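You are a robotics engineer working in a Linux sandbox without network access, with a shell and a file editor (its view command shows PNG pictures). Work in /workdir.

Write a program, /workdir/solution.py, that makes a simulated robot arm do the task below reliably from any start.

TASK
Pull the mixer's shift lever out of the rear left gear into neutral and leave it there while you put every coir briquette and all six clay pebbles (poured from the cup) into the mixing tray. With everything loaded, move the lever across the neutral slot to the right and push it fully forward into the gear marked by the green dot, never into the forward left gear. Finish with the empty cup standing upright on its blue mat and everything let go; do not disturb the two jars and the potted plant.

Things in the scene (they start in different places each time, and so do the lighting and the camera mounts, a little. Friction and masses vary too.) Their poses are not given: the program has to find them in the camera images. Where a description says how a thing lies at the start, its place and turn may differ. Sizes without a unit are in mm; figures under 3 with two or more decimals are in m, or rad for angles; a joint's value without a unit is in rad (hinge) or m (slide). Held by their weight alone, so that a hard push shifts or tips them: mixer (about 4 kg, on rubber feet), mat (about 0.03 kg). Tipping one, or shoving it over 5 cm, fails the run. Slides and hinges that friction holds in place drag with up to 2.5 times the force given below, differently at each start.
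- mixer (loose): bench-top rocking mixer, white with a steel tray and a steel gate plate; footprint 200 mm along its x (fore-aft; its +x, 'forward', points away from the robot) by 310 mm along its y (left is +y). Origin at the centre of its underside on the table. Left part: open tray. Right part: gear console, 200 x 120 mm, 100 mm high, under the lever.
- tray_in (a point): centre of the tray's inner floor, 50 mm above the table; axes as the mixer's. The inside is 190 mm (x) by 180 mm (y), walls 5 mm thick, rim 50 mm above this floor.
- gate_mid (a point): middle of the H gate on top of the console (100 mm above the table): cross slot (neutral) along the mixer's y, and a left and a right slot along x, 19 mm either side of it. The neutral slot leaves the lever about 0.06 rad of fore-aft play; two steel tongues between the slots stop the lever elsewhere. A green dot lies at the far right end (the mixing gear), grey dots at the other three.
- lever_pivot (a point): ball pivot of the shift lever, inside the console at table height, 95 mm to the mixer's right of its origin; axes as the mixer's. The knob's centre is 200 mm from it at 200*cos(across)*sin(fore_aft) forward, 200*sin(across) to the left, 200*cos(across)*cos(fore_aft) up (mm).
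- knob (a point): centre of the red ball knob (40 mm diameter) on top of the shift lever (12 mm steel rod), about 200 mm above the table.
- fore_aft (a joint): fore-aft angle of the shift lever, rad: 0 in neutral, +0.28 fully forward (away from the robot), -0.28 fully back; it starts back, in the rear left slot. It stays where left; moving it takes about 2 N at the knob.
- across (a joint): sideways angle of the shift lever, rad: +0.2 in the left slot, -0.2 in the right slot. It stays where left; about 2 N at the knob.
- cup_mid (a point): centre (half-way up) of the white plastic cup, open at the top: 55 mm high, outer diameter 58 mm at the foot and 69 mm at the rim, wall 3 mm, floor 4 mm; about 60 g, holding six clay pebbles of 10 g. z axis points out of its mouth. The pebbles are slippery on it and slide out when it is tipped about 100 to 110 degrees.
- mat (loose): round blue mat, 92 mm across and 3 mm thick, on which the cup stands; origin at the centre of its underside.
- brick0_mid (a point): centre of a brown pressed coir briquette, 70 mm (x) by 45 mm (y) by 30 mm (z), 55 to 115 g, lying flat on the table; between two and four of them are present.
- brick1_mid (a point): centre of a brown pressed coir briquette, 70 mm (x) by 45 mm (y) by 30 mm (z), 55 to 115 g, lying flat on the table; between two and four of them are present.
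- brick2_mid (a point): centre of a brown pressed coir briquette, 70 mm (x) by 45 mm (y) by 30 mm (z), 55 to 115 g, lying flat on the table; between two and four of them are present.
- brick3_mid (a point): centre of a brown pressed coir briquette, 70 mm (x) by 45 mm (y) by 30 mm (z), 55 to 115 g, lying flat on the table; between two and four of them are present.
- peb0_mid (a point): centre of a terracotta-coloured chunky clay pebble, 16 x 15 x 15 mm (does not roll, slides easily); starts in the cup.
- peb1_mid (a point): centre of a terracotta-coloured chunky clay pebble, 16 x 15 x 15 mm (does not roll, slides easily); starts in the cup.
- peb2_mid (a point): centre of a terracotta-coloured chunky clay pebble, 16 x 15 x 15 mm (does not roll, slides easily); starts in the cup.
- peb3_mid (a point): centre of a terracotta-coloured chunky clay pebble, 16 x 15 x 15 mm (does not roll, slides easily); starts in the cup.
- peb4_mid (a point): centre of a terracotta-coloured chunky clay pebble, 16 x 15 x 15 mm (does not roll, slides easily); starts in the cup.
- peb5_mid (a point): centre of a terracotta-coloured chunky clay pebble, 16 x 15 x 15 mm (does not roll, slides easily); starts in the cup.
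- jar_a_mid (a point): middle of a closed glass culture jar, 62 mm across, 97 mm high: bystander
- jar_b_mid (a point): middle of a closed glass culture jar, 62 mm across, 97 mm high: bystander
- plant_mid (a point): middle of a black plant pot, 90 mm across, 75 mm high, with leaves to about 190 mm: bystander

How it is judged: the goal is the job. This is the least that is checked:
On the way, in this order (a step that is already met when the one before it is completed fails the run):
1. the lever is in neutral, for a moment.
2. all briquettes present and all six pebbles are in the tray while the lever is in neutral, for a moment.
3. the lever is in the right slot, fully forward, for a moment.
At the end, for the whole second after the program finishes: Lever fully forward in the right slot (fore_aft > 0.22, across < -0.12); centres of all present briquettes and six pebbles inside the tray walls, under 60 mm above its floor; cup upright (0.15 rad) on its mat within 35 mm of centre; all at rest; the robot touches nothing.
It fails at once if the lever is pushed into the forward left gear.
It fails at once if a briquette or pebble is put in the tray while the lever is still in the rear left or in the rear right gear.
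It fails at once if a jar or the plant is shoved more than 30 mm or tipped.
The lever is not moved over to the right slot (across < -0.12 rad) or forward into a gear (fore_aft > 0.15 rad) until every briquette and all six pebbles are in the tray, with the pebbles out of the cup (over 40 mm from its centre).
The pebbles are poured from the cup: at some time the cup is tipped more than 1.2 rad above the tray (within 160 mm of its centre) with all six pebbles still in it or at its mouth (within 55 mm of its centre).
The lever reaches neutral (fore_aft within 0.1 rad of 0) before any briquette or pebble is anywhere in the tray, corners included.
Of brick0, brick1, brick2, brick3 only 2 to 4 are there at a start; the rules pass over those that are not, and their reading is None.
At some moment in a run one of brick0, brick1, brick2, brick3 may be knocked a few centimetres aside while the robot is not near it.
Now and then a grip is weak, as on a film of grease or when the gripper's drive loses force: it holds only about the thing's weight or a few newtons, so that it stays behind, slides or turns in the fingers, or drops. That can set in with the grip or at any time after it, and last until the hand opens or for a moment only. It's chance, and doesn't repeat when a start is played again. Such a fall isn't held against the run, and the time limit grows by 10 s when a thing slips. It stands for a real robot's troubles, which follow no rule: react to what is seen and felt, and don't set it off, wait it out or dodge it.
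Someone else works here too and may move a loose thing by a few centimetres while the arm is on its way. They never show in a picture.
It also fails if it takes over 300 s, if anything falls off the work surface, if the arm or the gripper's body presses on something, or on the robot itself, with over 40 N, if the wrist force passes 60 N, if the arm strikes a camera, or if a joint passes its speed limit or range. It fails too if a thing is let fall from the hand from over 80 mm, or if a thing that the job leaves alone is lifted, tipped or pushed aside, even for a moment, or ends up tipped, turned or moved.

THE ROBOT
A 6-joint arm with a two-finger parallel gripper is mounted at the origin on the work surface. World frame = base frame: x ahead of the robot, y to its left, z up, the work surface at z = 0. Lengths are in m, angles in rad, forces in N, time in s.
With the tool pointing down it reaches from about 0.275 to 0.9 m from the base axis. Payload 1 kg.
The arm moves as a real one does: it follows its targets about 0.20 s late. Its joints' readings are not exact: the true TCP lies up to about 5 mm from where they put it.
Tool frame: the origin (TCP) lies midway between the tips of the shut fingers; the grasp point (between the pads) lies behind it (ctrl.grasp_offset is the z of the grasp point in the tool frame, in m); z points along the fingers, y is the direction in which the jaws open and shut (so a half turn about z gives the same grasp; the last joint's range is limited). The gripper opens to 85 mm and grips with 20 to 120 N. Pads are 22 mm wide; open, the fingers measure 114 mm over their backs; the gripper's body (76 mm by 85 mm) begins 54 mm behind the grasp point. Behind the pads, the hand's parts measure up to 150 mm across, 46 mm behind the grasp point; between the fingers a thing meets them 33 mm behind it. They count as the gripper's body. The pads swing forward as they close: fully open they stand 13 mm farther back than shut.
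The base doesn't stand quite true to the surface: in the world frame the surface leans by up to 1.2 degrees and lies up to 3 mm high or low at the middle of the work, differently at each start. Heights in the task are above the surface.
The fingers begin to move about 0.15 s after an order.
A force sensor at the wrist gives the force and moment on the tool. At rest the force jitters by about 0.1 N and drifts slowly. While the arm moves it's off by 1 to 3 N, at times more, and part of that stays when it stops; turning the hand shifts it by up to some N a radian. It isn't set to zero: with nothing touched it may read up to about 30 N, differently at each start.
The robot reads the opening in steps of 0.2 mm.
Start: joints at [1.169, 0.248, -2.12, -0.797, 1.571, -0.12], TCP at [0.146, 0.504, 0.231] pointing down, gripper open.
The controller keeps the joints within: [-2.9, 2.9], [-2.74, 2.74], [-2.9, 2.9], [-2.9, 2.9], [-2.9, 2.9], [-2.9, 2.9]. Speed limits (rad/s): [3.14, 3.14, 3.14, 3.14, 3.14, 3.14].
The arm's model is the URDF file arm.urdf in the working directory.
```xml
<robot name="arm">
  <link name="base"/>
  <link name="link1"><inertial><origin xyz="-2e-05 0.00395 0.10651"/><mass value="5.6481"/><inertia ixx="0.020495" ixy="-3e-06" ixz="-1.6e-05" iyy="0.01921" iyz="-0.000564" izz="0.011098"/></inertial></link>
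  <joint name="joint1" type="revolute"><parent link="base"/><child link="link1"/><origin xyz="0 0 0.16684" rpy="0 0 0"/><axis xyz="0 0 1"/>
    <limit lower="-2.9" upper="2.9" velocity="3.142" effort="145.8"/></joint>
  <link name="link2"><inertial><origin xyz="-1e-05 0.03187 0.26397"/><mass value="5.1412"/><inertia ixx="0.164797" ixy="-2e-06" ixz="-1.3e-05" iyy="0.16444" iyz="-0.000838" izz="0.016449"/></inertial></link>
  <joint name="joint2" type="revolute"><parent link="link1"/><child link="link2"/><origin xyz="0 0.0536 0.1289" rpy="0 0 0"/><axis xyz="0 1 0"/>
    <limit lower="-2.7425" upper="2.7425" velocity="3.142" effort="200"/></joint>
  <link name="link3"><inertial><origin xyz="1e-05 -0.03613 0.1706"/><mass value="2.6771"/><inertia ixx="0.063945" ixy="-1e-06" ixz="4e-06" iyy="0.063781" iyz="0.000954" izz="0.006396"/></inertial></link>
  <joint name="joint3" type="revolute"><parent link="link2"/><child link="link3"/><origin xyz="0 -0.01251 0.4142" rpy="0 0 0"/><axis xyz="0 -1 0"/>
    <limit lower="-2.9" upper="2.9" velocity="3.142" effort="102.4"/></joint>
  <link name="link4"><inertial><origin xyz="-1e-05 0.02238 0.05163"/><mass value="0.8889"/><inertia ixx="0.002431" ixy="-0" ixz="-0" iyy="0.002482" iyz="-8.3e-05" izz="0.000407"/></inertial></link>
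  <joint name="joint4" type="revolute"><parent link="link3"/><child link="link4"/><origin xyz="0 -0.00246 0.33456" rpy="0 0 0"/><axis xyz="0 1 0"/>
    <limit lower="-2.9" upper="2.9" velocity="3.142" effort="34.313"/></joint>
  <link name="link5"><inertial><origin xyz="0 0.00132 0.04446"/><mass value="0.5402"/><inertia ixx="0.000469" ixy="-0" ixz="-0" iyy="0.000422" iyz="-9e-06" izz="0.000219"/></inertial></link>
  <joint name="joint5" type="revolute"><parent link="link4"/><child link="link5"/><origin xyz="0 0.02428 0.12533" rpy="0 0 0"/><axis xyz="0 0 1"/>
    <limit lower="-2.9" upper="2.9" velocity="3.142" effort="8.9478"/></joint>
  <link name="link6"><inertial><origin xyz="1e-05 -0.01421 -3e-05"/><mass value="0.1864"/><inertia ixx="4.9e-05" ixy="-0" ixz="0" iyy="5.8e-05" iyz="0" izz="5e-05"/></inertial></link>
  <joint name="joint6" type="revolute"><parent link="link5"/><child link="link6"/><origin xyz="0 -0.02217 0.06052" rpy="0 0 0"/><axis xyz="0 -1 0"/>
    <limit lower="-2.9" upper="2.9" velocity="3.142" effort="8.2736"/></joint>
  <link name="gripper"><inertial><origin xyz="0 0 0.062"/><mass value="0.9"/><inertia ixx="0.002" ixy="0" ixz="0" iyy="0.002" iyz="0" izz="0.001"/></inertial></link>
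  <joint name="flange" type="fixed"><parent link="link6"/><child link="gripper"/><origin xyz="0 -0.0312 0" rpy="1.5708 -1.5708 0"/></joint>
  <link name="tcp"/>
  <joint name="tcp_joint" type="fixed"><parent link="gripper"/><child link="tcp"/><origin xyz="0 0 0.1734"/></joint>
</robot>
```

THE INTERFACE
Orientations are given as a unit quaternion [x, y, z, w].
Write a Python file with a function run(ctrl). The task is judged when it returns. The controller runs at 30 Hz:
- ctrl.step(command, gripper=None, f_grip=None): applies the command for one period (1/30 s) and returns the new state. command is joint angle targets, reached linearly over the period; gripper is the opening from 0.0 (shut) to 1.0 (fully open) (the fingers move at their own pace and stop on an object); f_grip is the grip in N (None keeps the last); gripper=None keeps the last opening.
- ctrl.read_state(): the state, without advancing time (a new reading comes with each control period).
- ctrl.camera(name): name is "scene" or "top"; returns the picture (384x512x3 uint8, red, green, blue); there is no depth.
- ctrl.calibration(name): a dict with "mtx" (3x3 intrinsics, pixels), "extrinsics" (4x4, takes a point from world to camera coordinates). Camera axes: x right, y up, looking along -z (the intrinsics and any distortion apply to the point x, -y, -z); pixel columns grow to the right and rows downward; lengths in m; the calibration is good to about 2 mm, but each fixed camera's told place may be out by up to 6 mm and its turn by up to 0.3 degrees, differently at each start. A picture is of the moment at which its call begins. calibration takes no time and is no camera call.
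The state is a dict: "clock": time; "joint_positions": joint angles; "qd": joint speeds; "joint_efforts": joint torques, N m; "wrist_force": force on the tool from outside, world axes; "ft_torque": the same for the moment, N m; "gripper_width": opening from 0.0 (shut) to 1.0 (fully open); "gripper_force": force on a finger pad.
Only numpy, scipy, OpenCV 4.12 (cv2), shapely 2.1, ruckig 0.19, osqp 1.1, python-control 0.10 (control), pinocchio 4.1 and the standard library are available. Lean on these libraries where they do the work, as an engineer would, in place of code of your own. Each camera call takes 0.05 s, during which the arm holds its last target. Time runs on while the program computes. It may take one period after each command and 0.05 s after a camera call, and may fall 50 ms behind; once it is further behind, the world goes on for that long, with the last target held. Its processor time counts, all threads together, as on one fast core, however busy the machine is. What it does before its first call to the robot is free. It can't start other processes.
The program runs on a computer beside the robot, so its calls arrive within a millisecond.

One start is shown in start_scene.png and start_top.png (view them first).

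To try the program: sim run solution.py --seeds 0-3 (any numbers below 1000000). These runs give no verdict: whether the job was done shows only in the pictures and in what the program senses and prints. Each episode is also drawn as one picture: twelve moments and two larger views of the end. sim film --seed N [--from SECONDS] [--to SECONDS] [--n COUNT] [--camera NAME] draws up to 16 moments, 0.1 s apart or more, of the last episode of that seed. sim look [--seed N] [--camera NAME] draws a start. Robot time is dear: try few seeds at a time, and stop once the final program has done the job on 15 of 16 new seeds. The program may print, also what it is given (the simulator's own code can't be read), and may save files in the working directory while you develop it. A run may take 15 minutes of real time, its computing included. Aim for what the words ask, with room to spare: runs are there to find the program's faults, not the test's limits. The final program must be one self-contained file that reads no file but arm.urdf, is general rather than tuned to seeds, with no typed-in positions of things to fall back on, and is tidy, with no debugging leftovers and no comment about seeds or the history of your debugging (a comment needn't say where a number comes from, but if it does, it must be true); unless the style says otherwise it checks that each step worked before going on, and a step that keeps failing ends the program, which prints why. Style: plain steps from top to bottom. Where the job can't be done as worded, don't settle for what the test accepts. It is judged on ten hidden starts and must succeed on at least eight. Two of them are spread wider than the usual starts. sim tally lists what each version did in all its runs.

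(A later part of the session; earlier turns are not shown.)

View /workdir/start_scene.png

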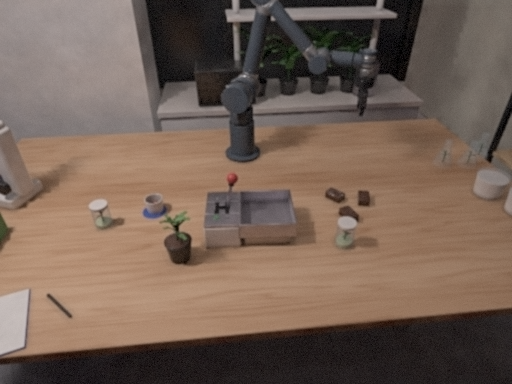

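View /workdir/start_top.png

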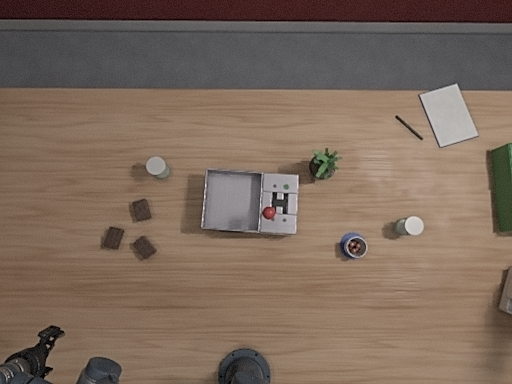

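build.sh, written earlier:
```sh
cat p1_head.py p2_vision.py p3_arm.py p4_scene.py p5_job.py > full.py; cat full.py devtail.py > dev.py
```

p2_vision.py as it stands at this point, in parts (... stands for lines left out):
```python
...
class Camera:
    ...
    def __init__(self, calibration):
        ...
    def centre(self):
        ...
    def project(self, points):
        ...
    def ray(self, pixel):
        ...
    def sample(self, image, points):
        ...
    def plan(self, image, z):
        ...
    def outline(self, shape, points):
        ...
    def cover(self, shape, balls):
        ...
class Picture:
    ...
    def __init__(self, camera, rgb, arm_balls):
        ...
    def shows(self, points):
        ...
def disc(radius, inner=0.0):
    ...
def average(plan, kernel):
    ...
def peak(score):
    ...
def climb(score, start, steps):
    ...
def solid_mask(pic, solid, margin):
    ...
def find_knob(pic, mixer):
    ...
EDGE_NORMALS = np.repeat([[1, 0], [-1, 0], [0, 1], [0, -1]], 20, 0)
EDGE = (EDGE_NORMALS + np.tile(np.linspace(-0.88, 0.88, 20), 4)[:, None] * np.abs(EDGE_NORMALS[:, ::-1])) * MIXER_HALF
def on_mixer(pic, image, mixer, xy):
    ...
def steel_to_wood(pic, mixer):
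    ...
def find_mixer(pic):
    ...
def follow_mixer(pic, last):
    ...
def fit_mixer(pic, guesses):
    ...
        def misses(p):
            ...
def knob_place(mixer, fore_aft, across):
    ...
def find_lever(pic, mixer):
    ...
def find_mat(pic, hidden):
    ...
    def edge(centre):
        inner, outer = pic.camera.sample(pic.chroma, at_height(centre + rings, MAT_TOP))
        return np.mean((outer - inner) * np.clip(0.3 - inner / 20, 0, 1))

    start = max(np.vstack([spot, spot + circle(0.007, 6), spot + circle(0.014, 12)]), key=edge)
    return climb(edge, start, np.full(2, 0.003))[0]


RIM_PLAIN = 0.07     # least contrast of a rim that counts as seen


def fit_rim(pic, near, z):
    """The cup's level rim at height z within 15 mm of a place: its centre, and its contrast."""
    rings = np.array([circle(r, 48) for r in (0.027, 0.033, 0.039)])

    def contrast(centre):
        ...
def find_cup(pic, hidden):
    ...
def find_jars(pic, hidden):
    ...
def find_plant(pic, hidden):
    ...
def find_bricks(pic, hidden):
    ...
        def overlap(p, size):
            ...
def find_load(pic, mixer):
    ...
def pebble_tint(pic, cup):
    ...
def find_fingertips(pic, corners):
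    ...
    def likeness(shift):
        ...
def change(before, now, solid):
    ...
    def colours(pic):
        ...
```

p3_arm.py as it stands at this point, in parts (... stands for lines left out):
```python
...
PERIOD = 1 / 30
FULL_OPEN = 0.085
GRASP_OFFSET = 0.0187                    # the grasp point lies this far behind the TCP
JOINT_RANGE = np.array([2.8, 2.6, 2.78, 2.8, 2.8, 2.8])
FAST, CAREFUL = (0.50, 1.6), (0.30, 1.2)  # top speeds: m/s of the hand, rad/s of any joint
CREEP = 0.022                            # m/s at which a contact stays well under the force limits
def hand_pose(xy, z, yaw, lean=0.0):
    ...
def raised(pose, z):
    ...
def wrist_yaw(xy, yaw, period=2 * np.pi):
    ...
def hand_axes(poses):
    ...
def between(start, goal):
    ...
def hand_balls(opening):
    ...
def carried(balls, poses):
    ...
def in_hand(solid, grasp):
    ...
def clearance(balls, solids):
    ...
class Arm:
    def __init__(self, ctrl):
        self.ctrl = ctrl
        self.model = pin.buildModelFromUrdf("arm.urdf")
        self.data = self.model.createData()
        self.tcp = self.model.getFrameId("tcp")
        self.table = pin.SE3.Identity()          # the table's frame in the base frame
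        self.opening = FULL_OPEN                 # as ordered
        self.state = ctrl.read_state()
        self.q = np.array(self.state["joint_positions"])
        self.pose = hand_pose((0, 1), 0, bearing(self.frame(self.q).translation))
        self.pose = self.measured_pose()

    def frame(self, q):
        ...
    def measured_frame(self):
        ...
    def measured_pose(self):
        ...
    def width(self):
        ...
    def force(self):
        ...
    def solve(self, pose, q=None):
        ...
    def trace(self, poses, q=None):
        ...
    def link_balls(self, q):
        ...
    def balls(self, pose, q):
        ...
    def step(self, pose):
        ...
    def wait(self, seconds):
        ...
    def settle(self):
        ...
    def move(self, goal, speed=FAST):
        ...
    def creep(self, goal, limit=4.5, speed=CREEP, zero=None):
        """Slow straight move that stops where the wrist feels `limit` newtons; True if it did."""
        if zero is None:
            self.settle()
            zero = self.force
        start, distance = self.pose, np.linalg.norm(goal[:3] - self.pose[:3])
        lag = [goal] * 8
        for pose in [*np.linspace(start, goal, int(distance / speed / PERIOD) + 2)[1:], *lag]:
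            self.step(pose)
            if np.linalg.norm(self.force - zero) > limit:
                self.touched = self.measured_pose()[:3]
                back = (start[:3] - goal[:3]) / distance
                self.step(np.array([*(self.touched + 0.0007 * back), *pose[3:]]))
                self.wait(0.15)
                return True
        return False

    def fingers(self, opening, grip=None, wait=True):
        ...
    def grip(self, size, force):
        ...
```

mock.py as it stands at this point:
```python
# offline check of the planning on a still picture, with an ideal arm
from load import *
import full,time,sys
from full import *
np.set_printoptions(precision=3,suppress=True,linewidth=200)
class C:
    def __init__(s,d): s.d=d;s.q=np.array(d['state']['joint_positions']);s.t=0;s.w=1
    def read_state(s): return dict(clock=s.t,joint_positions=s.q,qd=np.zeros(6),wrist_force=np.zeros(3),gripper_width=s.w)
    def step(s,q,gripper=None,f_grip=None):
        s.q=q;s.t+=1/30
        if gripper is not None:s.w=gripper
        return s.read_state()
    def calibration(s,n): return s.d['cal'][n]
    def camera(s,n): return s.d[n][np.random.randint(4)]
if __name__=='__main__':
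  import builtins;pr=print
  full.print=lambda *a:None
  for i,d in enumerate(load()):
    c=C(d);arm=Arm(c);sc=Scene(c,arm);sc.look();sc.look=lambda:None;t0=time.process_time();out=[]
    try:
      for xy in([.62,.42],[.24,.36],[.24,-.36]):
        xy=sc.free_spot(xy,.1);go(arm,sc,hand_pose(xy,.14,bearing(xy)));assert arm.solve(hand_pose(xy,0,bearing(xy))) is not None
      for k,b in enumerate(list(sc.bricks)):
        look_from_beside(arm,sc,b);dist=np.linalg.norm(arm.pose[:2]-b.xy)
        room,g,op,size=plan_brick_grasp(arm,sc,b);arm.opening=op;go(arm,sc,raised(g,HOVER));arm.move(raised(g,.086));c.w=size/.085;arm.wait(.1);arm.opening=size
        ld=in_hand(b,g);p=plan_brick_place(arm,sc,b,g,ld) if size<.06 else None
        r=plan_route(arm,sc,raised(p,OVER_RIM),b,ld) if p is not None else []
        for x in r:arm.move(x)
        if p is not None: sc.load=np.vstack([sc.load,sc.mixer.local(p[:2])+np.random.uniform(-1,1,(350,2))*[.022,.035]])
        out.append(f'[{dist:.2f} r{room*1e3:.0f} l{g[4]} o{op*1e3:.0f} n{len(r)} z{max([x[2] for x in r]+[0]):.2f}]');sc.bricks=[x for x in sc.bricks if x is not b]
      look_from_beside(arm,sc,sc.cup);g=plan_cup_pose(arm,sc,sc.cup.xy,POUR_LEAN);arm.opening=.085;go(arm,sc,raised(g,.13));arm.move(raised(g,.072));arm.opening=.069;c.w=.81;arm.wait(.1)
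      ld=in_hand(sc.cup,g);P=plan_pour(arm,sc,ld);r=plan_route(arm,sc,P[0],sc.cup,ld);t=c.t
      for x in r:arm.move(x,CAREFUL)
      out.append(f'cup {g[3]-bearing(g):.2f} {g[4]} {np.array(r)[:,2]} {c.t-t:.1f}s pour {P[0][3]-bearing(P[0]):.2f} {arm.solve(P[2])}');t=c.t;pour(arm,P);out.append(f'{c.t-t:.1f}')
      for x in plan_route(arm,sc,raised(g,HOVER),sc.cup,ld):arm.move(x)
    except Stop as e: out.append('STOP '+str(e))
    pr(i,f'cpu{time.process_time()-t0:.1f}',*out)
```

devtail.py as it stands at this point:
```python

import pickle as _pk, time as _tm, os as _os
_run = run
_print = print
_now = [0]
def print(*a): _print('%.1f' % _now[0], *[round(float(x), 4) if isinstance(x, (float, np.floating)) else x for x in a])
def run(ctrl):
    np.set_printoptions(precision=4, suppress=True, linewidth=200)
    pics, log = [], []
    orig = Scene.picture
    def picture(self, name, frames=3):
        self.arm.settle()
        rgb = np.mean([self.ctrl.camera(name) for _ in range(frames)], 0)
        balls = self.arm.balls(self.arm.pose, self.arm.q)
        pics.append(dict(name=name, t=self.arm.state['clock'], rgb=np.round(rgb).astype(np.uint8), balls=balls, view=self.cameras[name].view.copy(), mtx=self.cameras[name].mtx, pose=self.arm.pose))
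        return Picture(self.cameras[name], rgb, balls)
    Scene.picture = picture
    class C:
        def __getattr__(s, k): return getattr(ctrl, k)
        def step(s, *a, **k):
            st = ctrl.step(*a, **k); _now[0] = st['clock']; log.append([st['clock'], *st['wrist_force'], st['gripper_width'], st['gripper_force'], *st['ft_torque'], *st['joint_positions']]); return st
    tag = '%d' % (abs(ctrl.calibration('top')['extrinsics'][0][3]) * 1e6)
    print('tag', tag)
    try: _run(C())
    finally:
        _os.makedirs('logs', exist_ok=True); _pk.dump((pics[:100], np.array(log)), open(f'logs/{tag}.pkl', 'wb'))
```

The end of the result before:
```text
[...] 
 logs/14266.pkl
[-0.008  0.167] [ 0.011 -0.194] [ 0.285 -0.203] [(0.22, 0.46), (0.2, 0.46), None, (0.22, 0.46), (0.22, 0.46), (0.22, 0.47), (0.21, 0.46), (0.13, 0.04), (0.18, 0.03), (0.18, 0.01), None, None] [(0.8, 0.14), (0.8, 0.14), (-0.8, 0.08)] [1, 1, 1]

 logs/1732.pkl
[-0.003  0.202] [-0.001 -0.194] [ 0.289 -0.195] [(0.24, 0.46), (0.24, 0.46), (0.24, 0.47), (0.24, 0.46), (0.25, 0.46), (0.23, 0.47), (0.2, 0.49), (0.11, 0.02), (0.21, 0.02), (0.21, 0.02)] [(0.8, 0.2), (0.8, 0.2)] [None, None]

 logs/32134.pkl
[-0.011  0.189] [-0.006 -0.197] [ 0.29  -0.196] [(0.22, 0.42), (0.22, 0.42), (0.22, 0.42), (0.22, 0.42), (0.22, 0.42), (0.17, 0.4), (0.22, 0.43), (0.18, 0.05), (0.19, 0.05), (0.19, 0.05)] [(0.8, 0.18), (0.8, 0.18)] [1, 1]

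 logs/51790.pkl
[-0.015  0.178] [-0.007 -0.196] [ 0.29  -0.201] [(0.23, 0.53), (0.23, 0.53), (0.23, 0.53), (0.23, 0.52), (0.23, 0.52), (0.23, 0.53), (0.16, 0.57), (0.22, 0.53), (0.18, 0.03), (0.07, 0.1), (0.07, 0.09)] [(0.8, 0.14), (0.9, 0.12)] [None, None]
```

```bash
cd /workdir; ls; cat p4_scene.py p5_job.py
```

```bash
cd /workdir; sim tally; ls /tmp/bash_jobs.$UID | wc -l
```

```text
arm.urdf
build.sh
cap.py
data
dev.py
devtail.py
exp1.pkl
exp1.py
full.py
load.py
logs
m.png
m0.png
m1.png
mock.py
p1_head.py
p2_vision.py
p3_arm.py
p4_scene.py
p5_job.py
pics
r.txt
show.py
start_scene.png
start_top.png
t.py
t2.py
tv.py
# ---------------------------------------------------------------------------------- the scene

class Scene:
    """What the cameras last showed."""

    def __init__(self, ctrl, arm):
        self.ctrl, self.arm = ctrl, arm
        self.cameras = {name: Camera(ctrl.calibration(name)) for name in ("top", "scene")}
        self.mixer = self.lever = self.cup = self.mat = None
        self.bystanders, self.bricks = [], []

    def picture(self, name, frames=3):
        self.arm.settle()
        rgb = np.mean([self.ctrl.camera(name) for _ in range(frames)], 0)
        return Picture(self.cameras[name], rgb, self.arm.balls(self.arm.pose, self.arm.q))

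    def look(self):
        """Find everything anew; what the arm hides is taken to be where it was."""
        self.front = self.picture("scene", 2)
        self.top = pic = self.picture("top")

        def in_view(solid):
            return solid is None or pic.shows(rim_points(solid, 0.005)) > 0.95

        mixer = (self.mixer and follow_mixer(pic, self.mixer)) or find_mixer(pic)
        lever = find_lever(pic, mixer) if mixer else None
        self.mixer_seen = lever is not None
        if self.mixer_seen:
            self.mixer, self.lever, self.load = mixer, lever, find_load(pic, mixer)
        elif self.mixer is None:
            raise Stop("I can't find the mixer and its lever")
        hidden = pic.arm | solid_mask(pic, self.mixer, 0.004) | solid_mask(pic, self.knob, 0.008)

        for solid in self.bystanders[:3]:
            hidden |= solid_mask(pic, solid, 0.004)

        cup = find_cup(pic, hidden)
        self.cup_seen = cup is not None and in_view(cup)
        if self.cup_seen:
            self.cup, self.cup_full = cup, pebble_tint(pic, cup) > 0.14
        elif self.cup is None:
            raise Stop("I can't find the cup")
        if in_view(self.mat):
            xy = find_mat(pic, hidden)
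            if xy is None and self.cup:
                xy = self.cup.xy
            self.mat = self.mat if xy is None else Solid(xy, MAT_TOP, radius=MAT_RADIUS)
        for solid, margin in ((self.cup, 0.004), (self.mat, 0.008)):
            if solid:
                hidden |= solid_mask(pic, solid, margin)

        if not self.bystanders:
            self.bystanders = find_jars(pic, hidden) + find_plant(pic, hidden)
            for solid in self.bystanders[:3]:
                hidden |= solid_mask(pic, solid, 0.004)

        unseen = [brick for brick in self.bricks if not in_view(brick)]
        self.bricks = unseen + [brick for brick in find_bricks(pic, hidden)
                                if all(old.gap_in_plan(brick.xy) > 0.005 for old in unseen)]

    def has_moved(self, solid):
        """Whether the front camera shows a thing elsewhere than at the last look."""
        share = change(self.front, self.picture("scene", 2), solid)
        if share > 0.02: print("DBG change", round(solid.top, 3), round(share, 3))
        return share > 0.05

    def mixer_has_moved(self):
        """A quick look from above that brings the mixer's place up to date."""
        mixer = follow_mixer(self.picture("top", 2), self.mixer)
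        print("DBG follow", mixer and (mixer.xy - self.mixer.xy)) if mixer is None or np.linalg.norm(mixer.xy - self.mixer.xy) > 0.002 else 0
        if mixer is None or np.linalg.norm(mixer.xy - self.mixer.xy) < 0.005:
            return False
        print("the mixer has been moved")
        self.mixer = mixer
        return True

    @property
    def knob(self):
        centre = knob_place(self.mixer, *self.lever)
        return Solid(centre[:2], centre[2] + KNOB_RADIUS, radius=KNOB_RADIUS, bottom=centre[2] - KNOB_RADIUS)

    @property
    def console(self):
        return Solid(self.mixer.place(PIVOT), MIXER_TOP, (0.1, 0.065), self.mixer.yaw)

    def obstacles(self, but=None):
        """Everything on the table, but for the thing in hand."""
        def part(x, y, half_x, half_y, top):
            return Solid(self.mixer.place([x, y]), top, (half_x, half_y), self.mixer.yaw)

        mixer = [self.console, part(*TRAY_MID, 0.1, 0.095, TRAY_FLOOR),
                 part(0, 0.1525, 0.1, 0.0025, MIXER_TOP), part(0.0975, 0.06, 0.0025, 0.095, MIXER_TOP),
                 part(-0.0975, 0.06, 0.0025, 0.095, MIXER_TOP)]
        rod = Solid((self.mixer.place(PIVOT) + 3 * self.knob.xy) / 4, self.knob.bottom, radius=0.022)
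        base = Solid(np.zeros(2), 0.36, radius=0.09)
        loose = [solid for solid in (self.cup, *self.bricks) if solid is not None and solid is not but]
        return [*mixer, rod, self.knob, base, *self.bystanders, *loose]

    def free_spot(self, wish, room):
        """The place on the bare table nearest to the wished one that has this much room round it."""
        xy = PLAN_XY[::5, ::5].reshape(-1, 2)
        gap = np.min([solid.gap_in_plan(xy) for solid in (*self.obstacles(), self.mat)], 0)
        reach = np.linalg.norm(xy, axis=1)
        xy = xy[(gap > room) & (reach > 0.42) & (reach < 0.76) & (np.abs(xy[:, 1]) < 0.6)]
        for spot in sorted(xy, key=lambda spot: np.linalg.norm(spot - wish)):
            pose = hand_pose(spot, 0.0, bearing(spot))
            if room_along(self.arm, [pose, raised(pose, 0.17)], hand_balls(0.0), self.obstacles(), 0.03) >= 0.03:
                return spot
        raise Stop("there is no free place on the table")


def rim_points(solid, margin):
    """Points on and round the top of a solid."""
    grid = np.array(list(itertools.product((-1, -0.5, 0, 0.5, 1), repeat=2))) * solid.half
    xy = np.unique(grid, axis=0)[:, None] + np.vstack([circle(solid.radius + margin, 8), [0, 0]])
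    return at_height(solid.place(xy.reshape(-1, 2)), solid.top)


# ---------------------------------------------------------------------------------- getting about

def room_along(arm, waypoints, balls, solids, needed=-np.inf):
    """Least clearance of the hand and the arm on the way through the waypoints."""
    poses = np.vstack([between(a, b) for a, b in zip(waypoints, waypoints[1:])])
    room = clearance(carried(balls, poses), solids)
    if room < needed:
        return room
    joints = arm.trace(poses)
    if joints is None:
        return -np.inf
    links = np.array([arm.link_balls(q)[13:] for q in joints[::2]])
    others = [solid for solid in solids if solid.xy.any()]
    return min(room, clearance(links, others) - 0.01, (links[..., 2] - links[..., 3]).min() - 0.02)


def plan_route(arm, scene, goal, held=None, load=np.empty((0, 4))):
    """Waypoints to the goal: up, across (perhaps round the mixer's near side) and down.

    A thing in hand is carried low, and not over anything that it would upset if it fell.
    """
    start, solids = arm.pose, scene.obstacles(but=held)
    balls = np.vstack([hand_balls(arm.opening), load])
    delicate = [solid for solid in (*scene.bystanders, scene.cup, scene.console) if solid is not held]
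    heights = [0.0, 0.17, 0.21, 0.28, 0.34]
    vias = [scene.mixer.place(xy) for xy in itertools.product((-0.135, -0.19), (-0.24, -0.1, 0.0, 0.06))]
    vias += [scene.mixer.place([0.0, 0.24]), 0.42 * heading(bearing(start + goal))]
    routes = [[start, goal]]
    for height in heights:
        first, last = (raised(pose, max(pose[2], height)) for pose in (start, goal))
        routes.append([start, first, last, goal])
        for xy, yaw_of in itertools.product(vias, (first, last)):
            via = hand_pose(xy, first[2], *yaw_of[3:])
            low = raised(via, start[2])
            routes += [[start, first, via, last, goal], [start, low, raised(via, last[2]), last, goal]]

    def cost(route):
        legs = np.diff(route, axis=0)
        lengths = np.linalg.norm(legs[:, :3], axis=1)
        total = lengths.sum() + 0.15 * np.count_nonzero(lengths)
        if held:
            total += 8 * lengths @ (np.array(route)[1:, 2] + np.array(route)[:-1, 2]) / 2
            under = np.linspace(np.array(route)[:-1, :2], np.array(route)[1:, :2], 12)[1:-1]
            total += 2.0 * any(solid.gap_in_plan(under).min() < 0.025 for solid in delicate)
        return total

    ends = min(clearance(carried(balls, pose), solids) for pose in (start, goal))
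    for needed in (min(0.022, ends - 0.001), min(0.008, ends - 0.003)):
        for route in sorted(routes, key=cost):
            if room_along(arm, route, balls, solids, needed) >= needed:
                return [b for a, b in zip(route, route[1:]) if not np.allclose(a, b)]
    raise Stop("I can't find a clear way for the hand")


def go(arm, scene, goal):
    for pose in plan_route(arm, scene, goal):
        arm.move(pose)


def carry(arm, scene, goal, held, load, speed):
    """Take the thing in hand to the goal; False as soon as the fingers have lost it."""
    for pose in plan_route(arm, scene, goal, held, load):
        if not holding(arm):
            break
        arm.move(pose, speed)
    return holding(arm)


def holding(arm):
    return arm.width > arm.opening - 0.018


def look_from_beside(arm, scene, thing=None, near=None):
    """Take the hand near the thing (or a given place), where the arm hides neither it nor the mixer, and look."""
    camera, solids = scene.cameras["top"], scene.obstacles()
    wanted = np.vstack([rim_points(scene.mixer, 0.02)] + ([rim_points(thing, 0.03)] if thing else []))
    cols, rows = np.clip(camera.project(wanted), 0, [511, 383]).astype(int).T
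    if near is None:
        near = thing.xy if thing else arm.pose[:2]
    spots = [r * heading(a) for r in (0.42, 0.5, 0.58, 0.66) for a in np.arange(-1.44, 1.45, 0.12)]
    for xy in sorted(spots, key=lambda xy: np.linalg.norm(xy - near)):
        pose = hand_pose(xy, 0.17, bearing(xy))
        q = arm.solve(pose)
        if q is None:
            continue
        balls = arm.balls(pose, q)
        if not camera.cover((384, 512), balls)[rows, cols].any() and clearance(balls[13:], solids) > 0.035:
            go(arm, scene, pose)
            return scene.look()
    raise Stop("I can't find a place from which the arm hides nothing")


def look_from_other_side(arm, scene, thing=None):
    look_from_beside(arm, scene, thing, near=[0.2, -0.45 * np.sign(arm.pose[1])])


def look_at_mixer(arm, scene):
    for look in (look_from_beside, look_from_other_side, look_from_other_side):
        look(arm, scene)
        if scene.mixer_seen:
            return
    raise Stop("I can't see the mixer and its lever any more")


# ---------------------------------------------------------------------------------- the survey

def feel_table(arm, scene, xy):
    """Touch the table with shut fingers; returns the point touched."""
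    above = hand_pose(xy, 0.14, bearing(xy))
    go(arm, scene, above)
    arm.move(raised(above, GRASP_OFFSET + 0.022))
    if not arm.creep(raised(above, GRASP_OFFSET - 0.025)):
        raise Stop("the fingers didn't meet the table")
    point = arm.touched - [0, 0, GRASP_OFFSET]
    arm.move(above)
    return point


def sight_fingertips(arm, scene, side):
    """Show the shut fingers to the top camera; returns their tip and its pixel, or None."""
    for x in (0.24, 0.18):
        xy = scene.free_spot([x, side * 0.36], 0.09)
        go(arm, scene, hand_pose(xy, 0.14, bearing(xy) + side * 1.3, 0.9))
        pic, frame = scene.picture("top"), arm.measured_frame()
        box = np.array([[x, y, z] for z in (-0.003, -0.045) for x in (-0.011, 0.011) for y in (-0.0075, 0.0075)])
        corners = (box + [0, 0, GRASP_OFFSET]) @ frame.rotation.T + frame.translation
        shift, likeness = find_fingertips(pic, corners)
        ax = np.diff(pic.camera.project(np.array([corners[4:].mean(0), corners[:4].mean(0)])), axis=0)[0]; ax /= np.linalg.norm(ax); print("DBG tips", shift, round(shift @ ax, 2), likeness)
        if likeness > 0.8:
            tip = corners[:4].mean(0)
            return tip, pic.camera.project(tip) + shift
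    raise Stop("the top camera can't make out the fingertips")


def survey(arm, scene):
    """Measure how the table lies and how the top camera really sits, both as the arm finds them."""
    arm.fingers(0.0, 20, wait=False)
    touches, sightings = [], []
    touches.append(feel_table(arm, scene, scene.free_spot([0.70, 0.35], 0.10)))
    for side in (1, -1):
        touches.append(feel_table(arm, scene, scene.free_spot([0.24, side * 0.36], 0.10)))
        sightings.append(sight_fingertips(arm, scene, side))

    touches = np.array(touches)
    slope_x, slope_y, height = np.linalg.solve(at_height(touches[:, :2], 1.0), touches[:, 2])
    print("DBG table", touches, slope_x, slope_y, height)
    if np.hypot(slope_x, slope_y) > 0.045:
        raise Stop("the three touches don't fit a nearly level table")
    table = pin.SE3(pin.exp3(np.array([slope_y, -slope_x, 0.0])), np.array([0.0, 0.0, height]))

    camera = scene.cameras["top"]
    told = camera.view
    tips, pixels = (np.array(column) for column in zip(*sightings))

    def misfit(error):
        """Pixel errors, and the camera's shift and turn, each in units of its likely size."""
        camera.view = pin.SE3(pin.exp3(0.002 * error[3:]), 0.003 * error[:3]).homogeneous @ told
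        return np.concatenate([(camera.project(tips) - pixels).ravel() / 0.4, error])

    misfit(least_squares(misfit, np.zeros(6), diff_step=1e-3).x)
    for each in scene.cameras.values():
        each.view = each.view @ table.homogeneous
    arm.table = table
    arm.pose = arm.measured_pose()
    arm.fingers(FULL_OPEN, wait=False)


# ---------------------------------------------------------------------------------- the lever

def push_lever(arm, scene, goal, to_stop):
    """Take the knob loosely between the pads and push it straight to the goal angles."""
    start, end = knob_place(scene.mixer, *scene.lever), knob_place(scene.mixer, *goal)
    way = (end - start) / np.linalg.norm(end - start)
    yaw = wrist_yaw(start, bearing(way) + np.pi / 2, np.pi)
    at_knob = hand_pose(start, start[2], yaw)
    arm.fingers(FULL_OPEN, 20, wait=False)
    go(arm, scene, raised(at_knob, 0.30))
    if scene.has_moved(scene.knob):
        return
    arm.move(raised(at_knob, start[2] + 0.032))
    if not arm.creep(at_knob, speed=0.03):
        slack = 0.002
        arm.fingers(2 * (KNOB_RADIUS + slack))
        zero = arm.force
        nearly, there = (np.array([*(end + (slack + d) * way), yaw, 0]) for d in (-0.006, 0.004 * to_stop))
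        blocked = arm.creep(nearly, 10.0, 0.02, zero)
        if blocked: print("DBG push", blocked, arm.force - zero)
        if not blocked:
            blocked = arm.creep(there, 8.5, 0.006, zero)
            print("DBG push end", blocked, arm.force - zero, (arm.measured_pose() - there)[:3] @ way)
        arm.fingers(FULL_OPEN)
    arm.move(raised(arm.pose, 0.28))


def shift_to_neutral(arm, scene):
    for _ in range(5):
        look_at_mixer(arm, scene)
        fore_aft, across = scene.lever
        print("DBG lever", scene.lever)
        if abs(fore_aft) < 0.035:
            return
        push_lever(arm, scene, (0.0, across), to_stop=False)
    raise Stop("the lever won't go into neutral")


def shift_to_mixing_gear(arm, scene):
    """Across the neutral slot, and forward only once the lever is seen in line with the right slot."""
    for _ in range(7):
        fore_aft, across = scene.lever
        print("DBG lever", scene.lever)
        in_right_slot = across < -0.172 or (across < -0.15 and fore_aft > 0.1)
        if in_right_slot and fore_aft > GEAR_FORE - 0.025:
            return
        if in_right_slot:
            push_lever(arm, scene, (GEAR_FORE, -0.19), to_stop=True)
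        elif abs(fore_aft) < 0.045:
            push_lever(arm, scene, (0.0, -GEAR_ACROSS), to_stop=True)
        else:
            push_lever(arm, scene, (0.0, across), to_stop=False)
        look_at_mixer(arm, scene)
    raise Stop("the lever won't go into the mixing gear")


# ---------------------------------------------------------------------------------- the briquettes

HOVER = 0.11                             # height of the grasp point over a thing on the table
OVER_RIM = 0.165                         # the same, with a briquette clear of the tray's rim
BRICK_CELLS = 0.070 * 0.045 / CELL ** 2
SLOTS = [TRAY_MID + xy for xy in ((0.035, 0.046), (-0.035, 0.046), (0.035, -0.036), (-0.035, -0.036))]


def plan_brick_grasp(arm, scene, brick):
    """The plainest grasp with room to spare: (room, pose, opening, size between the pads)."""
    solids, best = scene.obstacles(but=brick), (-np.inf,)
    for lengthwise, lean, shift, spare in itertools.product(
            (0, 1), (0, 0.3, -0.3, 0.55, -0.55), (0, 0.012, -0.012), (0.034, 0.016)):
        size = 2 * brick.half[1 - lengthwise]
        yaw = brick.yaw + lengthwise * np.pi / 2
        xy = brick.xy + shift * heading(yaw)
        pose = hand_pose(xy, max(0.026, brick.top - 0.012), wrist_yaw(xy, yaw, np.pi), lean)
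        opening = min(size + spare, FULL_OPEN)
        room = room_along(arm, [pose, raised(pose, OVER_RIM)], hand_balls(opening), solids, best[0])
        if lengthwise and best[0] > 0.004:
            break
        if room > best[0] + 0.002:
            best = (room, pose, opening, size)
        if room > 0.010:
            break
    return best


def plan_brick_place(arm, scene, brick, grasp, load):
    """The pose that sets the briquette on a free place in the tray, or None if the hand doesn't fit."""
    grid = [TRAY_MID + xy for xy in itertools.product(np.arange(-0.035, 0.036, 0.0175), (0.046, 0.005, -0.036))]
    shift = (grasp[:2] - brick.xy) @ heading(grasp[3])

    def taken(slot):
        return np.count_nonzero(np.all(np.abs(scene.load - slot) < [0.034, 0.036], axis=1)) // 40

    balls = hand_balls(arm.width + 0.009)
    slots = sorted(SLOTS + grid, key=taken)
    for slot in [s for s in slots if taken(s) <= taken(slots[0]) + 1]:
        middle = scene.mixer.place(slot)
        yaws = [wrist_yaw(middle, scene.mixer.yaw + side * np.pi / 2) for side in (1, -1)]
        for yaw in sorted(yaws, key=lambda yaw: abs(yaw - grasp[3])):
            pose = hand_pose(middle + shift * heading(yaw), TRAY_FLOOR + grasp[2], yaw, grasp[4])
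            if room_along(arm, [pose, raised(pose, OVER_RIM)], balls, scene.obstacles(but=brick)) > 0.003:
                return pose
    return None


def set_down(arm, place, size):
    """Lower the thing in hand until it rests, let go and rise."""
    above = arm.pose
    arm.move(raised(place, place[2] + 0.036), CAREFUL)
    hit = arm.creep(raised(place, place[2] - 0.005), speed=0.026)
    print("DBG set", hit, arm.pose[2] - place[2], arm.width)
    arm.fingers(min(arm.width + 0.009, FULL_OPEN) if holding(arm) else size)
    arm.move(above)


def move_brick(arm, scene, brick):
    """One try at taking a briquette to the tray (or into the open, if it can only be had awkwardly)."""
    room, grasp, opening, size = plan_brick_grasp(arm, scene, brick)
    print("DBG grasp", room, grasp, opening, brick.top)
    if room < 0.002:
        raise Stop("there is no room for the hand round a briquette")
    arm.fingers(opening, wait=False)
    go(arm, scene, raised(grasp, max(HOVER, brick.top + 0.08)))
    if scene.has_moved(brick):
        print("the briquette has been moved; looking again")
        return
    arm.move(raised(grasp, brick.top + 0.022), CAREFUL)
    if arm.creep(grasp, speed=0.026) or not arm.grip(size, 50):
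        print("the fingers missed the briquette; looking again", arm.width)
        arm.fingers(opening)
        arm.move(raised(grasp, OVER_RIM))
        return

    load = in_hand(brick, grasp)
    place = plan_brick_place(arm, scene, brick, grasp, load) if size < 0.06 else None
    to_tray = place is not None
    if not to_tray:
        xy = scene.free_spot(brick.xy, 0.10)
        place = hand_pose(xy, grasp[2], *grasp[3:])
    arm.move(raised(grasp, grasp[2] + 0.06), CAREFUL)
    if not carry(arm, scene, raised(place, OVER_RIM), brick, load, FAST):
        print("the briquette slipped out of the fingers; looking again")
        arm.fingers(opening)
        return
    if to_tray and scene.has_moved(scene.knob):
        print("the mixer has been moved; looking again")
        xy = scene.free_spot(brick.xy, 0.10)
        place = hand_pose(xy, grasp[2], *grasp[3:])
        carry(arm, scene, raised(place, OVER_RIM), brick, load, FAST)
    set_down(arm, place, size)
    scene.bricks = [other for other in scene.bricks if other is not brick]


def load_bricks(arm, scene, count):
    """Briquettes with room round them go first; each is looked at again just before it is taken."""
    for _ in range(14):
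        if not scene.bricks:
            look_from_beside(arm, scene, scene.cup)
            if not scene.bricks and len(scene.load) < (count - 0.5) * BRICK_CELLS:
                look_from_other_side(arm, scene)
            if not scene.bricks:
                return
        wanted = max(scene.bricks, key=lambda b: min(0.06, *(s.gap_in_plan(b.xy) for s in scene.obstacles(b)))
                     - 0.02 * np.linalg.norm(b.xy - arm.pose[:2]))
        look_from_beside(arm, scene, wanted)
        print("DBG bricks", np.array([b.xy for b in scene.bricks]).round(3).tolist(), len(scene.load), scene.lever)
        if abs(scene.lever[0]) > 0.075:
            shift_to_neutral(arm, scene)
        elif scene.bricks:
            brick = min(scene.bricks, key=lambda b: np.linalg.norm(b.xy - wanted.xy))
            if np.linalg.norm(brick.xy - wanted.xy) < 0.08 and scene.top.shows(rim_points(brick, 0.01)) > 0.95:
                move_brick(arm, scene, brick)
    raise Stop("I can't get all the briquettes into the tray")


# ---------------------------------------------------------------------------------- the cup

CUP_GRIP_HEIGHT = MAT_TOP + CUP_HEIGHT - 0.017
POUR_LEAN = 0.85                         # the hand's lean with the cup upright in it
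POUR_TIP = 2.2                           # well past the angle at which the pebbles slide
OVER_CUP = 0.13


def plan_cup_pose(arm, scene, xy, lean):
    """The hand's pose round the rim of the cup standing at xy, with room to spare; or None."""
    solids, best = scene.obstacles(but=scene.cup), (0.002, None)
    for turned in sorted(np.arange(-2.6, 2.61, 0.2), key=lambda a: abs(a + 1.45)):
        pose = hand_pose(xy, CUP_GRIP_HEIGHT, bearing(xy) + turned, lean)
        room = room_along(arm, [pose, raised(pose, OVER_CUP)], hand_balls(FULL_OPEN), solids, best[0])
        if room > best[0] + 0.002:
            best = (room, pose)
        if room > 0.018:
            break
    print("DBG cup pose", best)
    return best[1]


def plan_pour(arm, scene, load):
    """Three poses over the tray: cup upright, about to spill, and tipped right over, away from the lever."""
    middle, best = scene.mixer.place(TRAY_MID), (0.002, None)
    balls = np.vstack([hand_balls(arm.width), load])
    yaw = bearing(middle) - np.pi / 2
    for back, first, last in itertools.product((0.022, 0.012, 0.0), (-0.2, 0.1), (0.1, 0.2, 0.0)):
        poses = [hand_pose(middle + shift * heading(yaw), z, yaw + turned, POUR_LEAN - tip)
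                 for shift, z, turned, tip in ((-0.025, 0.18, first, 0), (back, 0.155, last, 1.4),
                                               (back, 0.146, last, POUR_TIP))]
        room = room_along(arm, poses, balls, scene.obstacles(but=scene.cup), best[0])
        if room > best[0] + 0.002:
            best = (room, poses)
        if room > 0.012:
            break
    print("DBG pour", best[0], best[1] and best[1][2][:2] - middle)
    if best[1] is None:
        raise Stop("there is no room to tip the cup over the tray")
    return best[1]


def pour(arm, poses):
    upright, brink, tipped = poses
    arm.move(brink, CAREFUL)
    arm.move(tipped, CAREFUL)
    arm.wait(0.8)
    arm.move(brink)
    arm.move(upright)


def lean_that_rights_cup(arm, scene):
    """The hand's lean at which the cup is upright, in case it has turned between the pads.

    Its rim shows from above when the hand leans well to one side or the other; if it shows at
    neither, the cup is in line with the hand.
    """
    start = arm.pose
    for lean in (POUR_LEAN, -POUR_LEAN):
        arm.move(hand_pose(start, start[2], start[3] + 0.3 * (lean < 0), lean), CAREFUL)
        pic = scene.picture("top")
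        round_hand = Solid(start[:2], start[2] + 0.02, radius=0.05, bottom=start[2])
        _, plainness = find_cup(pic, start[2] - CUP_GRIP_HEIGHT + MAT_TOP, ~solid_mask(pic, round_hand, 0))
        print("DBG in hand", lean, plainness)
        if plainness > RIM_PLAIN:
            return lean
    arm.move(hand_pose(start, start[2], start[3], 0.0), CAREFUL)
    return 0.0


def move_cup(arm, scene):
    """One try at taking the cup, pouring it out if it isn't empty, and standing it on its mat.

    Where the leaning hand doesn't fit, the cup goes by way of an open place, in an upright hand.
    """
    cup = scene.cup
    grasp = plan_cup_pose(arm, scene, cup.xy, POUR_LEAN) if scene.cup_full else None
    pouring = grasp is not None
    if not pouring:
        grasp = plan_cup_pose(arm, scene, cup.xy, 0.0)
    if grasp is None:
        raise Stop("there is no room for the hand round the cup")
    arm.fingers(FULL_OPEN, wait=False)
    go(arm, scene, raised(grasp, OVER_CUP))
    if scene.has_moved(cup):
        print("the cup has been moved; looking again")
        return
    load = in_hand(cup, grasp)
    arm.move(raised(grasp, cup.top + 0.02), CAREFUL)
    if arm.creep(grasp, 3.0) or not arm.grip(2 * CUP_RIM, 50):
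        print("the fingers missed the cup; looking again", arm.width)
        arm.fingers(FULL_OPEN)
        arm.move(raised(grasp, OVER_CUP), CAREFUL)
        return
    print("DBG cup width", arm.width)
    poses = plan_pour(arm, scene, load) if pouring else None
    arm.move(raised(grasp, grasp[2] + 0.025), CAREFUL)
    if pouring and carry(arm, scene, poses[0], cup, load, CAREFUL):
        if scene.has_moved(scene.knob):
            print("the mixer has been moved; looking again")
        else:
            pour(arm, poses)
        pic = scene.picture("top")
        xy = find_mat(pic, pic.arm | solid_mask(pic, scene.mixer, 0.004))
        if xy is not None and pic.shows(rim_points(scene.mat, 0.03)) > 0.95:
            scene.mat.xy = xy
        if holding(arm):
            grasp[4] = lean_that_rights_cup(arm, scene)
            load = in_hand(cup, grasp)
    place = plan_cup_pose(arm, scene, scene.mat.xy, grasp[4]) if pouring or not scene.cup_full else None
    if place is None:
        place = plan_cup_pose(arm, scene, scene.free_spot(cup.xy, 0.14), grasp[4])
    if place is None:
        raise Stop("there is no room to stand the cup down")
    if not holding(arm) or not carry(arm, scene, raised(place, place[2] + 0.04), cup, load, CAREFUL):
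        print("the cup slipped out of the fingers; looking again")
        arm.fingers(FULL_OPEN)
        arm.move(raised(arm.pose, max(arm.pose[2], OVER_CUP)))
        return
    arm.move(raised(place, place[2] + 0.015), CAREFUL)
    hit = arm.creep(raised(place, place[2] - 0.006), 3.0, 0.015)
    print("DBG cup set", hit, arm.pose[2] - place[2])
    arm.fingers(FULL_OPEN)
    arm.move(raised(place, OVER_CUP), CAREFUL)
    cup.xy = place[:2]


def empty_cup(arm, scene):
    for _ in range(6):
        if not scene.cup_seen:
            look_from_other_side(arm, scene, scene.cup)
        if not scene.cup_seen:
            raise Stop("I can't find the cup standing upright")
        print("DBG cup off", scene.cup.xy - scene.mat.xy, len(scene.load))
        if not scene.cup_full and np.linalg.norm(scene.cup.xy - scene.mat.xy) < 0.02:
            return
        move_cup(arm, scene)
        look_from_beside(arm, scene, scene.cup)
    raise Stop("I can't get the cup emptied and back on its mat")


# ---------------------------------------------------------------------------------- the job

def run(ctrl):
    arm = Arm(ctrl)
    scene = Scene(ctrl, arm)
    try:
        scene.look()
        count = len(scene.bricks)
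        survey(arm, scene)
        shift_to_neutral(arm, scene)
        load_bricks(arm, scene, count)
        empty_cup(arm, scene)
        shift_to_mixing_gear(arm, scene)
        print("done")
    except Stop as reason:
        print("stopped:", reason)
```

```text
version 1, cap.py: 2 runs, on seeds 0-1; peak wrist force 0 N, highest fall 0 mm, largest shift of a thing to be left alone 0 mm
version 2, cap.py: 28 runs, on seeds 2-29; peak wrist force 1 N, highest fall 0 mm, largest shift of a thing to be left alone 0 mm
version 3, exp1.py: 1 runs, on seeds 5; peak wrist force 37 N, highest fall 0 mm, largest shift of a thing to be left alone 0 mm
version 4, dev.py: 1 runs, on seeds 0; peak wrist force 26 N, highest fall 26 mm, largest shift of a thing to be left alone 0 mm
version 5, dev.py: 4 runs, on seeds 1-4; peak wrist force 32 N, highest fall 46 mm, largest shift of a thing to be left alone 0 mm
version 6, dev.py: 8 runs, on seeds 5-12; peak wrist force 33 N, highest fall 39 mm, largest shift of a thing to be left alone 0 mm
The program as it stands hasn't run.
1
```

```bash
cd /workdir; python - <<'E'
s=open('p2_vision.py').read()
s=s.replace("RIM_PLAIN = 0.07 ","RIM_PLAIN = 0.095")
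open('p2_vision.py','w').write(s)

s=open('p3_arm.py').read()
s=s.replace("""        lag = [goal] * 8
""","""        back, lag = (start[:3] - goal[:3]) / distance, [goal] * 8
""").replace("""            if np.linalg.norm(self.force - zero) > limit:""","""            if max((self.force - zero) @ back, 0.6 * np.linalg.norm(self.force - zero)) > limit:""").replace("""                back = (start[:3] - goal[:3]) / distance
""","").replace("stops where the wrist feels `limit` newtons; True if it did.","stops where it meets `limit` newtons; True if it did.")
s=s.replace("        self.opening = FULL_OPEN                 # as ordered\n","        self.opening = FULL_OPEN                 # as ordered, or as found on gripping\n        self.touched = None                      # where the last creep met something\n")
open('p3_arm.py','w').write(s)

s=open('p4_scene.py').read()
s=s.replace('''        """Find everything anew; what the arm hides is taken to be where it was."""
        self.front = self.picture("scene", 2)
        self.top = pic = self.picture("top")
''','''        self.front = self.picture("scene", 2)
        self.top = self.picture("top")
        self.find_things()

    def find_things(self):
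        """Find everything in the last top picture; what the arm hides is taken to be where it was."""
        pic = self.top
''').replace("0.008)\n\n        for solid in self.bystanders[:3]","0.008)\n        for solid in self.bystanders[:3]")
open('p4_scene.py','w').write(s)

s=open('p5_job.py').read()
s=s.replace("""    arm.pose = arm.measured_pose()
    arm.fingers(FULL_OPEN, wait=False)
""","""    arm.pose = arm.measured_pose()
    arm.fingers(FULL_OPEN, wait=False)
    scene.bystanders, scene.bricks = [], []
    scene.find_things()
""")
a=s.index("        zero = arm.force\n        nearly");b=s.index("        arm.fingers(FULL_OPEN)\n    arm.move(raised(arm.pose, 0.28))")
s=s[:a]+'''        zero = arm.force
        for beyond, speed in ((-0.022, 0.025), (-0.006, 0.02), (0.004 if to_stop else 0.0, 0.006)):
            pose = np.array([*(end + (slack + beyond) * way), yaw, 0.0])
            if (pose - arm.pose)[:3] @ way < 0.001:
                continue
            if scene.mixer_has_moved() or arm.creep(pose, LEVER_FORCE, speed, zero):
                print("DBG push stopped", beyond, arm.force - zero)
                break
'''+s[b:]
s=s.replace("def push_lever(","LEVER_FORCE = 9.0                        # N; more than the lever drags, less than tips the mixer\n\n\ndef push_lever(")
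a=s.index("def shift_to_mixing_gear(");b=s.index("# ---------------------------------------------------------------------------------- the briquettes")
s=s[:a]+'''def shift_to_mixing_gear(arm, scene):
    """Across the neutral slot, and forward only once the lever is seen in line with the right slot."""
    for _ in range(4):
        if scene.lever[0] < 0.1:
            if abs(scene.lever[0]) > 0.04:
                shift_to_neutral(arm, scene)
            push_lever(arm, scene, (0.0, -GEAR_ACROSS), to_stop=True)
            look_at_mixer(arm, scene)
            print("DBG lever", scene.lever)
        if scene.lever[1] < -0.155:
            push_lever(arm, scene, (GEAR_FORE, -0.195), to_stop=True)
            look_at_mixer(arm, scene)
            print("DBG lever", scene.lever)
            if scene.lever[0] > GEAR_FORE - 0.02:
                return
    raise Stop("the lever won't go into the mixing gear")


'''+s[b:]
s=s.replace("def plan_brick_place(arm, scene, brick, grasp, load)","def plan_brick_place(arm, scene, brick, grasp)")
a=s.index("def set_down(");b=s.index("def load_bricks(")
s=s[:a]+'''def take_brick(arm, scene, brick):
    """Grip the briquette and lift it; returns the grasp, or None if it has to be looked for again."""
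    room, grasp, opening, size = plan_brick_grasp(arm, scene, brick)
    print("DBG grasp", room, grasp, opening, brick.top)
    if room < 0.002:
        raise Stop("there is no room for the hand round a briquette")
    arm.fingers(opening, wait=False)
    go(arm, scene, raised(grasp, max(HOVER, brick.top + 0.08)))
    if scene.has_moved(brick):
        print("the briquette has been moved")
        return None
    arm.move(raised(grasp, brick.top + 0.022), CAREFUL)
    if arm.creep(grasp, speed=0.026) or not arm.grip(size, 50):
        print("the fingers missed the briquette")
        arm.fingers(opening)
        arm.move(raised(grasp, OVER_RIM))
        return None
    arm.move(raised(grasp, grasp[2] + 0.06), CAREFUL)
    return grasp


def put_brick(arm, scene, brick, grasp):
    """Set the briquette down in the tray, or in the open if the hand doesn't fit there as it holds it."""
    load = in_hand(brick, grasp)
    for tries_left in (2, 1, 0):
        place = plan_brick_place(arm, scene, brick, grasp) if tries_left and arm.width < 0.06 else None
        if place is None:
            place = hand_pose(scene.free_spot(brick.xy, 0.10), *grasp[2:])
        if not carry(arm, scene, raised(place, OVER_RIM), brick, load, FAST):
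            print("the briquette slipped out of the fingers")
            arm.fingers(FULL_OPEN)
            return
        arm.move(raised(place, place[2] + 0.057), CAREFUL)
        if not scene.mixer_has_moved():
            arm.creep(raised(place, place[2] - 0.005), speed=0.027)
            print("DBG set", arm.pose[2] - place[2], arm.width)
            if arm.pose[2] < place[2] + 0.042:
                arm.fingers(min(arm.opening + 0.009, FULL_OPEN))
                arm.move(raised(place, OVER_RIM))
                scene.bricks = [other for other in scene.bricks if other is not brick]
                return
            print("the briquette met something on the way down")
        arm.move(raised(place, OVER_RIM))
        scene.mixer_has_moved()
    raise Stop("I can't set the briquette down")


'''+s[b:]
s=s.replace("""                move_brick(arm, scene, brick)
""","""                grasp = take_brick(arm, scene, brick)
                if grasp is not None:
                    put_brick(arm, scene, brick, grasp)
""")
s=s.replace("""        round_hand = Solid(start[:2], start[2] + 0.02, radius=0.05, bottom=start[2])
        _, plainness = find_cup(pic, start[2] - CUP_GRIP_HEIGHT + MAT_TOP, ~solid_mask(pic, round_hand, 0))
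""","""        _, plainness = fit_rim(pic, start[:2], start[2] + 0.017)
""")
s=s.replace("""        if scene.has_moved(scene.knob):
            print("the mixer has been moved; looking again")
        else:
            pour(arm, poses)
""","""        if scene.mixer_has_moved():
            poses = plan_pour(arm, scene, load)
            carry(arm, scene, poses[0], cup, load, CAREFUL)
        pour(arm, poses)
""")
open('p5_job.py','w').write(s)

s=open('mock.py').read().replace("plan_brick_place(arm,sc,b,g,ld)","plan_brick_place(arm,sc,b,g)");open('mock.py','w').write(s)
s=open('devtail.py').read()
s=s.replace("    class C:","""    drop = [1e9]
    import json
    mode = json.load(open('drop.json')).get('%d' % (abs(ctrl.calibration('top')['extrinsics'][0][3]) * 1e6))
    if mode:
        _pour, _carry = pour, carry
        def pour2(arm, poses):
            if mode[0] == 'pour' and drop[0] == 1e9: drop[0] = _now[0] + mode[1]
            _pour(arm, poses)
        def carry2(arm, scene, goal, held, *a):
            if drop[0] == 1e9 and ((held is scene.cup and mode[0] == ('out' if goal[2] > .15 else 'back')) or (mode[0] == 'brick' and held is not scene.cup)): drop[0] = _now[0] + mode[1]
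            return _carry(arm, scene, goal, held, *a)
        globals().update(pour=pour2, carry=carry2)
    class C:""").replace("            st = ctrl.step(*a, **k);","""            if drop[0] < _now[0] < drop[0] + .6: k['gripper'] = .9 if mode[0] != 'brick' else .65
            elif drop[0] + .6 <= _now[0] < drop[0] + .7: k['gripper'] = 0.
            st = ctrl.step(*a, **k);""")
open('devtail.py','w').write(s)
E
echo '{"1732":["pour",3.7],"51790":["pour",3.7],"24495":["back",1.4],"32134":["out",0.9]}' > drop.json
sh build.sh; for s in 5 4 9 10; do sim run dev.py --seeds $s > r$s.txt & done; wait; cat r5.txt r4.txt r9.txt r10.txt | grep -v "DBG bricks\|DBG table\|^     \[\|cup pose\|DBG pour\|tips\|grasp"
```

```text
seed 5: ran (87.66 s, 0.31 s of it while the program computed)
  peaks (forces smoothed over 0.04 s; joint_speed as a share of its limit): {'wrist_N': 25.47, 'joint_speed': 0.5}; upsets: ['brick2 knocked at 63.1 s']
  printed:
    0.0 tag 1732
    21.8 DBG lever [-0.2552  0.1985]
    34.5 DBG lever [-0.0048  0.2004]
    47.7 DBG set 0.0016 0.0438
    61.2 DBG set 0.0015 0.0438
    64.0 DBG cup off [0.0074 0.0065] 744
    69.4 DBG cup width 0.0658
    72.3 DBG follow None
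    79.3 the cup slipped out of the fingers; looking again
    82.6 DBG rims []
    86.1 DBG rims []
    86.1 stopped: I can't find the cup standing upright
seed 5 drawn, picture: /workdir/pics/film_45_5.png
1 run
seed 4: ran (120.43 s, 0.72 s of it while the program computed)
  peaks (forces smoothed over 0.04 s; joint_speed as a share of its limit): {'wrist_N': 31.91, 'joint_speed': 0.5}
  printed:
    0.0 tag 51790
    21.2 DBG lever [-0.219   0.1748]
    34.2 DBG lever [-0.0173  0.1787]
    46.9 DBG set 0.0013 0.0437
    60.3 DBG set 0.0017 0.0437
    74.2 DBG set 0.0012 0.0437
    89.9 DBG set 0.0015 0.0438
    93.8 DBG cup off [-0.0012  0.0098] 1538
    99.3 DBG cup width 0.0652
    104.4 DBG follow None
    111.6 the cup slipped out of the fingers; looking again
    115.8 DBG rims []
    119.0 DBG rims []
    119.0 stopped: I can't find the cup standing upright
seed 4 drawn, picture: /workdir/pics/film_46_4.png
1 run
seed 9: ran (138.7 s, 0.45 s of it while the program computed)
  peaks (forces smoothed over 0.04 s; joint_speed as a share of its limit): {'wrist_N': 26.09, 'joint_speed': 0.5}; upsets: ['brick0 was moved 22 mm at 14.6 s', 'brick1 knocked at 43.2 s']
  printed:
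    0.0 tag 24495
    21.7 DBG lever [-0.27    0.1841]
    34.9 DBG lever [0.0015 0.1841]
    48.3 DBG set 0.0013 0.0437
    57.2 the briquette slipped out of the fingers
    70.7 DBG set 0.0015 0.0437
    73.8 DBG cup off [0.0026 0.0002] 745
    79.2 DBG cup width 0.0663
    90.3 DBG in hand 0.85 0.1978
    94.7 DBG cup set False -0.006
    98.3 DBG cup off [-0.0059 -0.1202] 1076
    103.8 DBG cup width 0.0654
    107.1 DBG cup set True 0.0045
    110.2 DBG cup off [0.0001 0.0006] 1083
    124.3 DBG lever [ 0.0154 -0.1872]
    137.2 DBG lever [ 0.2985 -0.1885]
    137.2 done
seed 9 drawn, picture: /workdir/pics/film_48_9.png
1 run
seed 10: ran (144.22 s, 0.34 s of it while the program computed)
  peaks (forces smoothed over 0.04 s; joint_speed as a share of its limit): {'wrist_N': 27.31, 'joint_speed': 0.5}; upsets: ['brick1 knocked at 17.9 s']
  printed:
    0.0 tag 32134
    20.9 DBG lever [-0.2462  0.1876]
    34.0 DBG lever [-0.0115  0.1888]
    47.3 DBG set 0.0012 0.0438
    63.1 DBG set 0.0017 0.0437
    77.4 DBG set 0.0012 0.0437
    80.4 DBG cup off [-0.0042  0.0002] 1239
    85.9 DBG cup width 0.0663
    88.6 the cup slipped out of the fingers; looking again
    91.8 DBG cup off [-0.0221 -0.029 ] 1242
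    97.3 DBG cup width 0.0658
    100.1 DBG follow None
    107.7 DBG in hand 0.85 0.1945
    111.9 DBG cup set True 0.0012
    115.3 DBG cup off [ 0.0003 -0.0007] 1408
    129.0 DBG lever [-0.0068 -0.1975]
    142.7 DBG lever [ 0.2887 -0.1953]
    142.7 done
seed 10 drawn, picture: /workdir/pics/film_47_10.png
1 run
```

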